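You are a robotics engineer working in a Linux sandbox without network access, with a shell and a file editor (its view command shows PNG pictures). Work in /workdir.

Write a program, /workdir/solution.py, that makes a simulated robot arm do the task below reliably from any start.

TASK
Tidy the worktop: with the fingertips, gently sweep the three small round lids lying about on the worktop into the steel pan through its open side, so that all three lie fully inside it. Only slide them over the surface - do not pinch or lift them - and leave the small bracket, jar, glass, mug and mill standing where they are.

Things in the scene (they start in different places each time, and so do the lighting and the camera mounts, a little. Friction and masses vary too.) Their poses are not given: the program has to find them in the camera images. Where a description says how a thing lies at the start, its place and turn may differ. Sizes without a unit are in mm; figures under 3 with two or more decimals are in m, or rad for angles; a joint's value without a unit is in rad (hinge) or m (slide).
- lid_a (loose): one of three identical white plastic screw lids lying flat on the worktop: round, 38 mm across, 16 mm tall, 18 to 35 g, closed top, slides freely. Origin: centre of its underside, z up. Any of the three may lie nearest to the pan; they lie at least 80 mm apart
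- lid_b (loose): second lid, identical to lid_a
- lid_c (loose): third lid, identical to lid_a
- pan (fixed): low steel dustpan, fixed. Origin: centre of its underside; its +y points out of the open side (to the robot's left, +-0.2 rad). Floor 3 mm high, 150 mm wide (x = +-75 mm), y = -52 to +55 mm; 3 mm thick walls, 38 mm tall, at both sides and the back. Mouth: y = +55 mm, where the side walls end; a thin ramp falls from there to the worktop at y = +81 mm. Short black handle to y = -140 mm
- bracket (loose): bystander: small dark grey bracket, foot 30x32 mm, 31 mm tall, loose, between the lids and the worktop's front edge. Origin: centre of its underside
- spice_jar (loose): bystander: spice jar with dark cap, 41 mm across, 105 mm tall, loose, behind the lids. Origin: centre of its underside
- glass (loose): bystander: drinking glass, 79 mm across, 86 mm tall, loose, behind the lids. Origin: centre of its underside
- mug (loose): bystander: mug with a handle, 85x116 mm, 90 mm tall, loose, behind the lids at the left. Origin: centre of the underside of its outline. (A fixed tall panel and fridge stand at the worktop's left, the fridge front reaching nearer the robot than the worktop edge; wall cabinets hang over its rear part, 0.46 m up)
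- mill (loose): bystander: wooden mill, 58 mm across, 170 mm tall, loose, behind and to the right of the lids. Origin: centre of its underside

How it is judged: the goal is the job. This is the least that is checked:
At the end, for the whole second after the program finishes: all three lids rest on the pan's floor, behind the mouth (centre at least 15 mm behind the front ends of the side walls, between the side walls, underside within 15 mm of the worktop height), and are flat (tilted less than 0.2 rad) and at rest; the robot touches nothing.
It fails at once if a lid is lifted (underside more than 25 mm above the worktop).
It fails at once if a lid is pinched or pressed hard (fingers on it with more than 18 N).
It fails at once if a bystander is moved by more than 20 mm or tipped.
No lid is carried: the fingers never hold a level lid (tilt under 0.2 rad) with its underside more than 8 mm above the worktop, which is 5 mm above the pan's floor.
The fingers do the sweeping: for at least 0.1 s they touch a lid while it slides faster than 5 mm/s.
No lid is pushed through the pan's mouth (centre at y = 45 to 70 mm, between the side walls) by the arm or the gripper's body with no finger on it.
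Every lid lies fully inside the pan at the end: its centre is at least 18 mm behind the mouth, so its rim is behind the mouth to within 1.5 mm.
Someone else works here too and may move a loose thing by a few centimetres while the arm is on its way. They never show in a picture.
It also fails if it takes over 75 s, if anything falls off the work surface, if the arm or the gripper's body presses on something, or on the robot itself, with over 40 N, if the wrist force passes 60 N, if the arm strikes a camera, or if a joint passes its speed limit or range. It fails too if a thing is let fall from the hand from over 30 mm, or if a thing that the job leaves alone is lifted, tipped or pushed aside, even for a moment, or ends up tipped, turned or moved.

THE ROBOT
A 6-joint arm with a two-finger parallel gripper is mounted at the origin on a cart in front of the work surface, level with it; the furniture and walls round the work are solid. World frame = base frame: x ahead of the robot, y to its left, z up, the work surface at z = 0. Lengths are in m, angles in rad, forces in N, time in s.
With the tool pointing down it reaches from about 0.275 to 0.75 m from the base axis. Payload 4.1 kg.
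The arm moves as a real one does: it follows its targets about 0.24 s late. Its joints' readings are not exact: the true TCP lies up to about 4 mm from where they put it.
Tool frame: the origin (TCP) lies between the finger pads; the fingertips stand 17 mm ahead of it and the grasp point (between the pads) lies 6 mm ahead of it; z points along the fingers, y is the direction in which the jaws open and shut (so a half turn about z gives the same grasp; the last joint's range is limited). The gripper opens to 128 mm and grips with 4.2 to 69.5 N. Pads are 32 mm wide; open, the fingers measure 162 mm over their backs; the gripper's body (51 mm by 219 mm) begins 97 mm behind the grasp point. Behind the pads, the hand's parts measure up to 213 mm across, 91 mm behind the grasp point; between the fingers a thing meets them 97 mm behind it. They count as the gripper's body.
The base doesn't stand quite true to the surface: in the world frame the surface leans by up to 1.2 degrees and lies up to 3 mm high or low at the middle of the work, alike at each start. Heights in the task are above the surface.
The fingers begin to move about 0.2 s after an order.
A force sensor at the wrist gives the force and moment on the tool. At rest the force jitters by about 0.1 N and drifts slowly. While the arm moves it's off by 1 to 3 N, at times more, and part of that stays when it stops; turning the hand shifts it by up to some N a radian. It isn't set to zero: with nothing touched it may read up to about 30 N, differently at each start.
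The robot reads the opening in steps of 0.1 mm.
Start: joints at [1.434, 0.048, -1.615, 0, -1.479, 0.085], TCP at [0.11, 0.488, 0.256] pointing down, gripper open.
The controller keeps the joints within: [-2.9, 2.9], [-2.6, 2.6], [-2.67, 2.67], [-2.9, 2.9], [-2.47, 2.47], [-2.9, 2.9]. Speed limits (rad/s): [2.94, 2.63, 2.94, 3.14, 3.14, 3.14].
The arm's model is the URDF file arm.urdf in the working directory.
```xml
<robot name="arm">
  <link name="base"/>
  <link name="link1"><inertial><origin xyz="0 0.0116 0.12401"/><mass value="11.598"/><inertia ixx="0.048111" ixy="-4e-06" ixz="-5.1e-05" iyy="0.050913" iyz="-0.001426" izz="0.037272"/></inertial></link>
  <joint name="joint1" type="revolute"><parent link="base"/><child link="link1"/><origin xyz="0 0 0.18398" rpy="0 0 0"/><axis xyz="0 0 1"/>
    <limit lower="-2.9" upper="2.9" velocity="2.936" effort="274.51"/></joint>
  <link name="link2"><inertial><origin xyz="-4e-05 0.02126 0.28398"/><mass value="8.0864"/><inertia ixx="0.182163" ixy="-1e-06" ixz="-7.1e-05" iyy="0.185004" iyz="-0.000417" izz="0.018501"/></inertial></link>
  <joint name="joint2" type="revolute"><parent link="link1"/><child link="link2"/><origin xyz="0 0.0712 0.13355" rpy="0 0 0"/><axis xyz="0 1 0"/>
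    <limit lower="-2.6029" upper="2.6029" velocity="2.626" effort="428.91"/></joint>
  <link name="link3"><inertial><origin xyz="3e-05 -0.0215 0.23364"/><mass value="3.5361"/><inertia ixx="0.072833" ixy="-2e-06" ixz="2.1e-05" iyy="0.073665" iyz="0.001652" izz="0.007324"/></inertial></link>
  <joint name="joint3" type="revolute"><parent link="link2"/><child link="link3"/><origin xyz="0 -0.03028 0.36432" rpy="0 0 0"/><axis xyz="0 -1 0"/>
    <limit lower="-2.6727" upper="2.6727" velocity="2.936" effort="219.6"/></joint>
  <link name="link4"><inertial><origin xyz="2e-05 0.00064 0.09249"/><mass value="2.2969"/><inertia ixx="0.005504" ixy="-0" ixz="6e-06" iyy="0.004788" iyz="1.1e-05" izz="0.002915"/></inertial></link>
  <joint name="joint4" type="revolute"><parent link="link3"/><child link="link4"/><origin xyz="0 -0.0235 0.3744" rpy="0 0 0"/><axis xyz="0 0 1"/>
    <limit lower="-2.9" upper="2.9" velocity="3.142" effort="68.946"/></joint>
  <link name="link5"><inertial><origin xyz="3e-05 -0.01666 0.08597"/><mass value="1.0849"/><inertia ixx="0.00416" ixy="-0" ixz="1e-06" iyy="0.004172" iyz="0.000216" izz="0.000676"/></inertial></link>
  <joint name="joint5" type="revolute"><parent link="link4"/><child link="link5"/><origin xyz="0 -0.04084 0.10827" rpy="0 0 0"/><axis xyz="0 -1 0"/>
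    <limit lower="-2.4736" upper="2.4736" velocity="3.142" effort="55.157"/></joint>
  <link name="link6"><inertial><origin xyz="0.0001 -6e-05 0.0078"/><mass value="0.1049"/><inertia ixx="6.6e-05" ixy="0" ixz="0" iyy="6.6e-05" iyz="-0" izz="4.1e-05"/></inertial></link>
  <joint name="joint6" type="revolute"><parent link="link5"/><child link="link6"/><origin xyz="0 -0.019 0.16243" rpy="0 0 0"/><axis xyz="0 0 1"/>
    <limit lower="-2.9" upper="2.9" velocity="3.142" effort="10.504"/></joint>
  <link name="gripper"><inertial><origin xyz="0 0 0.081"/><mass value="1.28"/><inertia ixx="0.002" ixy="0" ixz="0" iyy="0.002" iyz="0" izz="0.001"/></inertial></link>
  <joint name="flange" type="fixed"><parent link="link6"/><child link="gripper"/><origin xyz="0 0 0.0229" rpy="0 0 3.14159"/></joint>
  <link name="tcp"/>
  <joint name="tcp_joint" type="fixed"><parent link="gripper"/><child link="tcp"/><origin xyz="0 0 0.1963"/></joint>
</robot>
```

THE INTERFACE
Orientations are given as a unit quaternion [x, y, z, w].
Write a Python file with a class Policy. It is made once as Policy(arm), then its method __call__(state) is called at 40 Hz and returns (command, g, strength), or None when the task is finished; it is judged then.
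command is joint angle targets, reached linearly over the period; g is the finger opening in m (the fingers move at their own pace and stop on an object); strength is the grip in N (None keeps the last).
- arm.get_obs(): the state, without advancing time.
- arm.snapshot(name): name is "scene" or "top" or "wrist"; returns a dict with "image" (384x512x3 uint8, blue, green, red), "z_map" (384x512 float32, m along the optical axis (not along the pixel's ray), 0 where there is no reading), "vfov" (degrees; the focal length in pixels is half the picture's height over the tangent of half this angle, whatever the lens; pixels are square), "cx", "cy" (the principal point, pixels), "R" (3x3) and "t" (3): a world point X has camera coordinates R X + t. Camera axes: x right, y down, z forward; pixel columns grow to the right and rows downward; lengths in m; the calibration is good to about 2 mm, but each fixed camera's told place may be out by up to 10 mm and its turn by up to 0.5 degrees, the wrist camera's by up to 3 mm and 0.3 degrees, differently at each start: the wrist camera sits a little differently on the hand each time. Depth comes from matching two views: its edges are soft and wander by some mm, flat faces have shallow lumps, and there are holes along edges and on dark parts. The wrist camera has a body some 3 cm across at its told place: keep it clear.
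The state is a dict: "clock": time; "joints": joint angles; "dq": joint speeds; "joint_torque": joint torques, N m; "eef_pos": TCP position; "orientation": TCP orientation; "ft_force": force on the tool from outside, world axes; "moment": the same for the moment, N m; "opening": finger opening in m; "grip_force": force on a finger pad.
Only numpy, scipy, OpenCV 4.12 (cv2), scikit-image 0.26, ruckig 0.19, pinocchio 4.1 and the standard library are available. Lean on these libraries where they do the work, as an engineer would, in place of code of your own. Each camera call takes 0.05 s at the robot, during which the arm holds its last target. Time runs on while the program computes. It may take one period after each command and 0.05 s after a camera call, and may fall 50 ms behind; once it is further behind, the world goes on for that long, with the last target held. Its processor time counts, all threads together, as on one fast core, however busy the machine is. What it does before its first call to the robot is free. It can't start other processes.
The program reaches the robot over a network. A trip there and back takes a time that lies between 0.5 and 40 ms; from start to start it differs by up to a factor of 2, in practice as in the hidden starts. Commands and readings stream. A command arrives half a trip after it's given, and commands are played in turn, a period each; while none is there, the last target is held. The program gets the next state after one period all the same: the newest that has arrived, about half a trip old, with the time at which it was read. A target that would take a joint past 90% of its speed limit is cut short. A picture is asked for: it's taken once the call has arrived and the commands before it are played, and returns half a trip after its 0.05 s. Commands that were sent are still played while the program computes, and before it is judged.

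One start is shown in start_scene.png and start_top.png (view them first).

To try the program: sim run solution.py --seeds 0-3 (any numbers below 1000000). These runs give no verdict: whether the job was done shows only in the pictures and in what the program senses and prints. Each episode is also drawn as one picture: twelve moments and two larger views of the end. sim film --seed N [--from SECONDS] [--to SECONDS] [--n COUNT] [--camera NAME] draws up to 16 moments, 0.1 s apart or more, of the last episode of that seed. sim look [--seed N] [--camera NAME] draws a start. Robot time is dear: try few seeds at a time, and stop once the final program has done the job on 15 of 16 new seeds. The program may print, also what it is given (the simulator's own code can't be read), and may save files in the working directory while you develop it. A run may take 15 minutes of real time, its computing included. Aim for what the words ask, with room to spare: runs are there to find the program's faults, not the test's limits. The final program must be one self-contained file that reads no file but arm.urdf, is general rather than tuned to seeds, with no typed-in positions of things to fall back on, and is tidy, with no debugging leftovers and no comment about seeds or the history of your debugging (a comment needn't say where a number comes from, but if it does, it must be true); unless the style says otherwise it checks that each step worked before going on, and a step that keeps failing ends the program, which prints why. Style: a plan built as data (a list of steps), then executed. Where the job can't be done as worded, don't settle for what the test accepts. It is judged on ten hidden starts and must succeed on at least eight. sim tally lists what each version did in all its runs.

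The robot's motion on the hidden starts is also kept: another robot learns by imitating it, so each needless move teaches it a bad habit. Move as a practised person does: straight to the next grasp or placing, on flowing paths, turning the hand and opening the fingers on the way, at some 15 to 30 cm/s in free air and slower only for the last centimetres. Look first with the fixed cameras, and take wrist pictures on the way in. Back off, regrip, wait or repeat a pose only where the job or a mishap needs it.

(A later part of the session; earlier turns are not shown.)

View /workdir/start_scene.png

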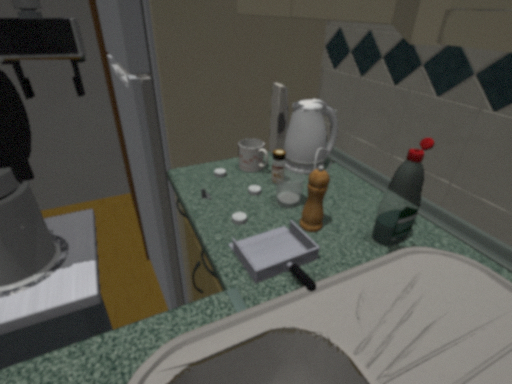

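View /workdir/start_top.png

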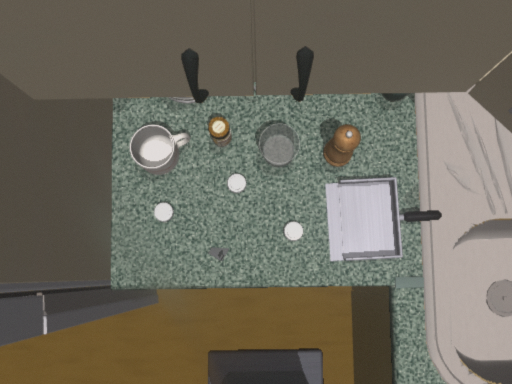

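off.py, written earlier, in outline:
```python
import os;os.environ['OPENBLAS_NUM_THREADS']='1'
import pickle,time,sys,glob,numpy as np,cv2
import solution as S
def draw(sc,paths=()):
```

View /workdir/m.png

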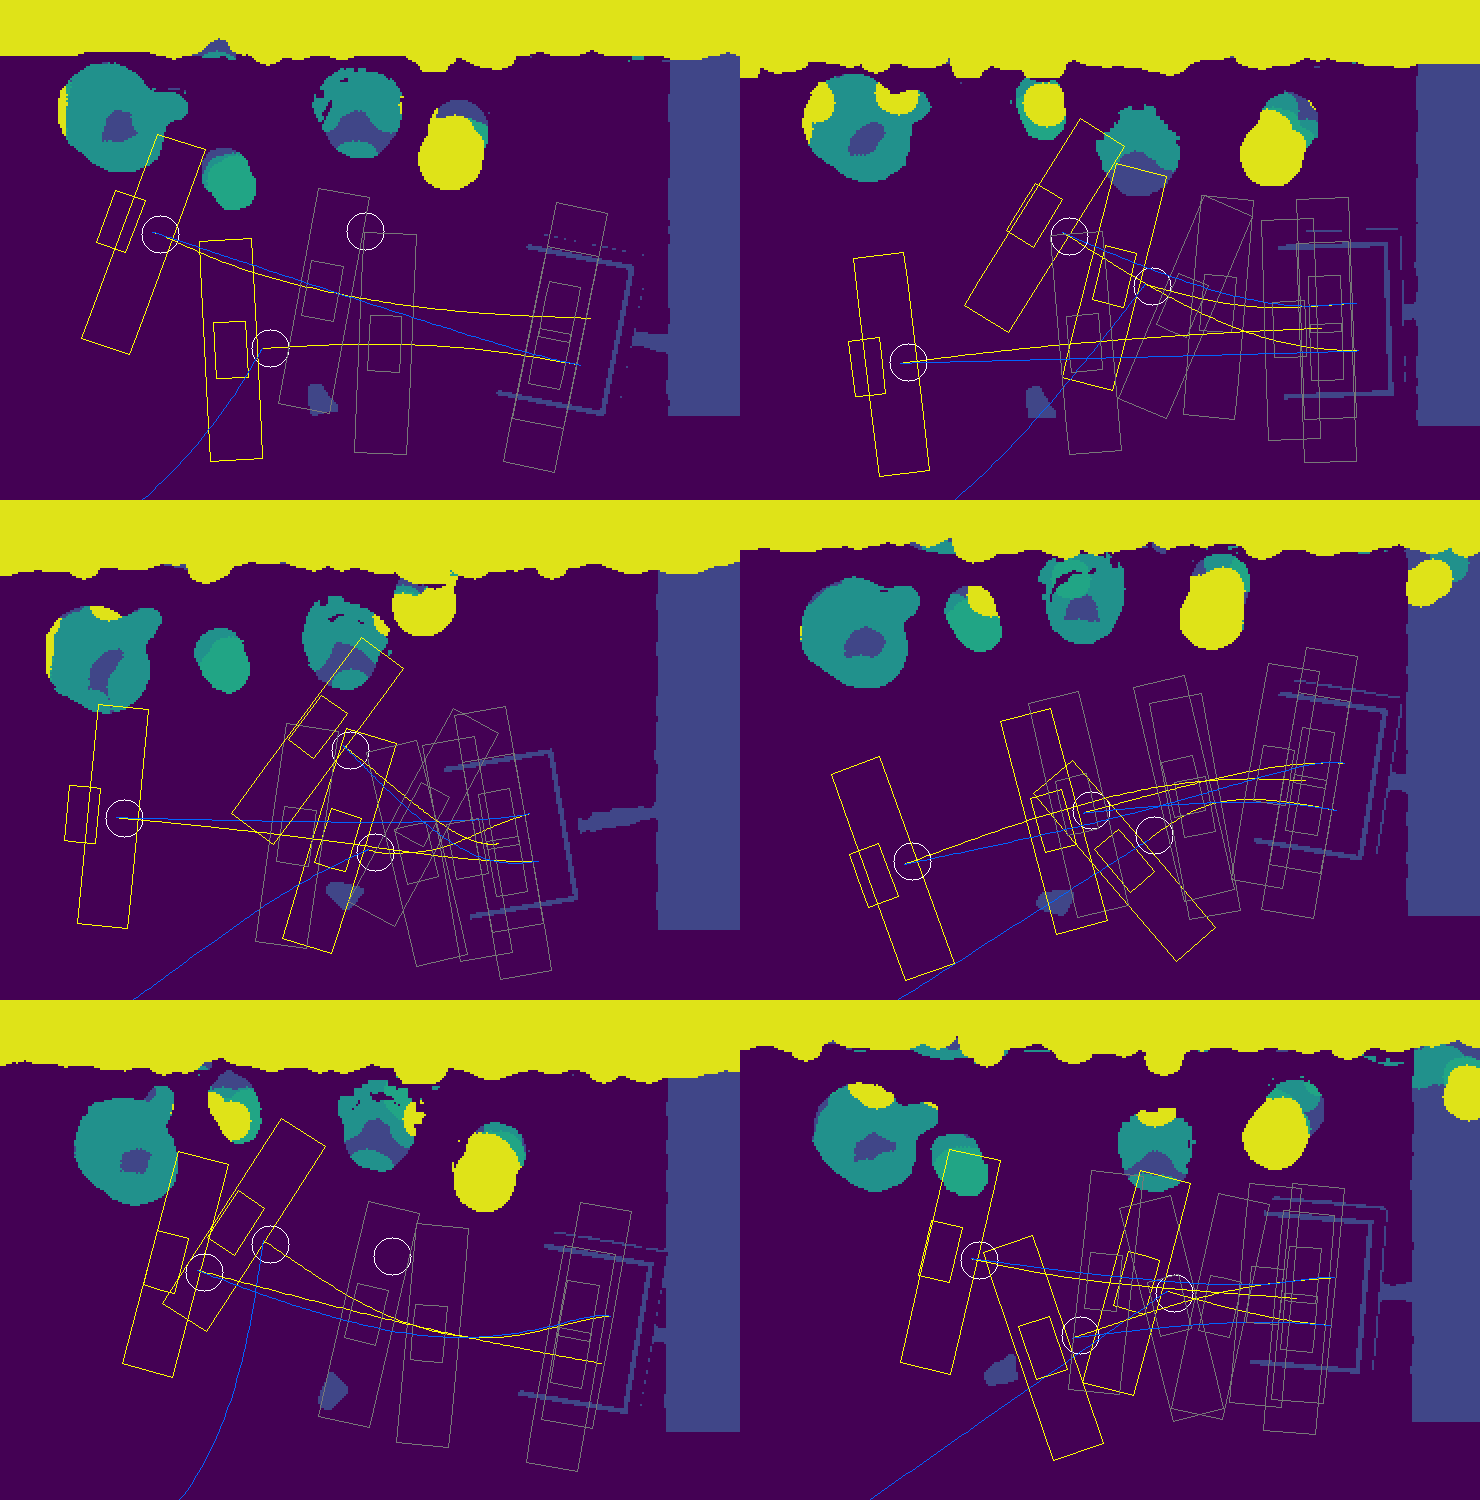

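```bash
cd /workdir; cat > v5.py <<'E'
from off import *
ims=[]
for k in range(6):
    d=pickle.load(open(f'data/s{k}.pkl','rb'));sc=S.Scene(d['top']);v=S.View(d['top'])
    im=S.to_grid(v.image,sc.top_pixels,outside=0).astype('u1');im=cv2.resize(im,None,fx=4,fy=4,interpolation=cv2.INTER_CUBIC)
    th=cv2.resize(sc.segment(v)[0].astype('u1'),None,fx=4,fy=4,interpolation=0)
    cv2.drawContours(im,cv2.findContours(th,cv2.RETR_LIST,1)[0],-1,(0,255,255),1)
    px=lambda p:(S.cells(np.asarray(p))[...,::-1]*4+2).astype(np.int32)
    cv2.polylines(im,[px(sc.pan.world([[-.075,-.052],[.075,-.052],[.075,.081],[-.075,.081]]))],True,(0,0,255))
    cv2.polylines(im,[px(v.cast(sc.pan.world([[.075,.055],[.075,-.052],[-.075,-.052],[-.075,.055]]),.038))],False,(255,0,0))
    ims.append(im[80:680,50:650][::-1,::-1])
cv2.imwrite('m.png',np.vstack([np.hstack(ims[:3]),np.hstack(ims[3:])]))
import cProfile,pstats
p=cProfile.Profile();p.enable()
for i in range(3):episode(sc,False)
p.disable();pstats.Stats(p).sort_stats('tottime').print_stats(14)
E
python3 v5.py
```

View /workdir/m.png

```text
         211577 function calls (211569 primitive calls) in 0.865 seconds

   Ordered by: internal time
   List reduced from 331 to 14 due to restriction <14>

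   ncalls  tottime  percall  cumtime  percall filename:lineno(function)
     4251    0.166    0.000    0.196    0.000 /workdir/solution.py:111(corner_distance)
      420    0.149    0.000    0.429    0.001 /workdir/solution.py:483(distance)
      267    0.055    0.000    0.071    0.000 /workdir/solution.py:116(hand_frames)
      267    0.037    0.000    0.683    0.003 /workdir/solution.py:521(room)
     9510    0.032    0.000    0.032    0.000 /workdir/solution.py:103(hinge)
      687    0.027    0.000    0.121    0.000 /workdir/solution.py:476(furniture_distance)
      267    0.026    0.000    0.094    0.000 /workdir/solution.py:124(wrist_points)
      420    0.022    0.000    0.022    0.000 /workdir/solution.py:206(cells)
     1680    0.015    0.000    0.015    0.000 {method 'take' of 'numpy.ndarray' objects}
     2640    0.015    0.000    0.015    0.000 {method 'reduce' of 'numpy.ufunc' objects}
```

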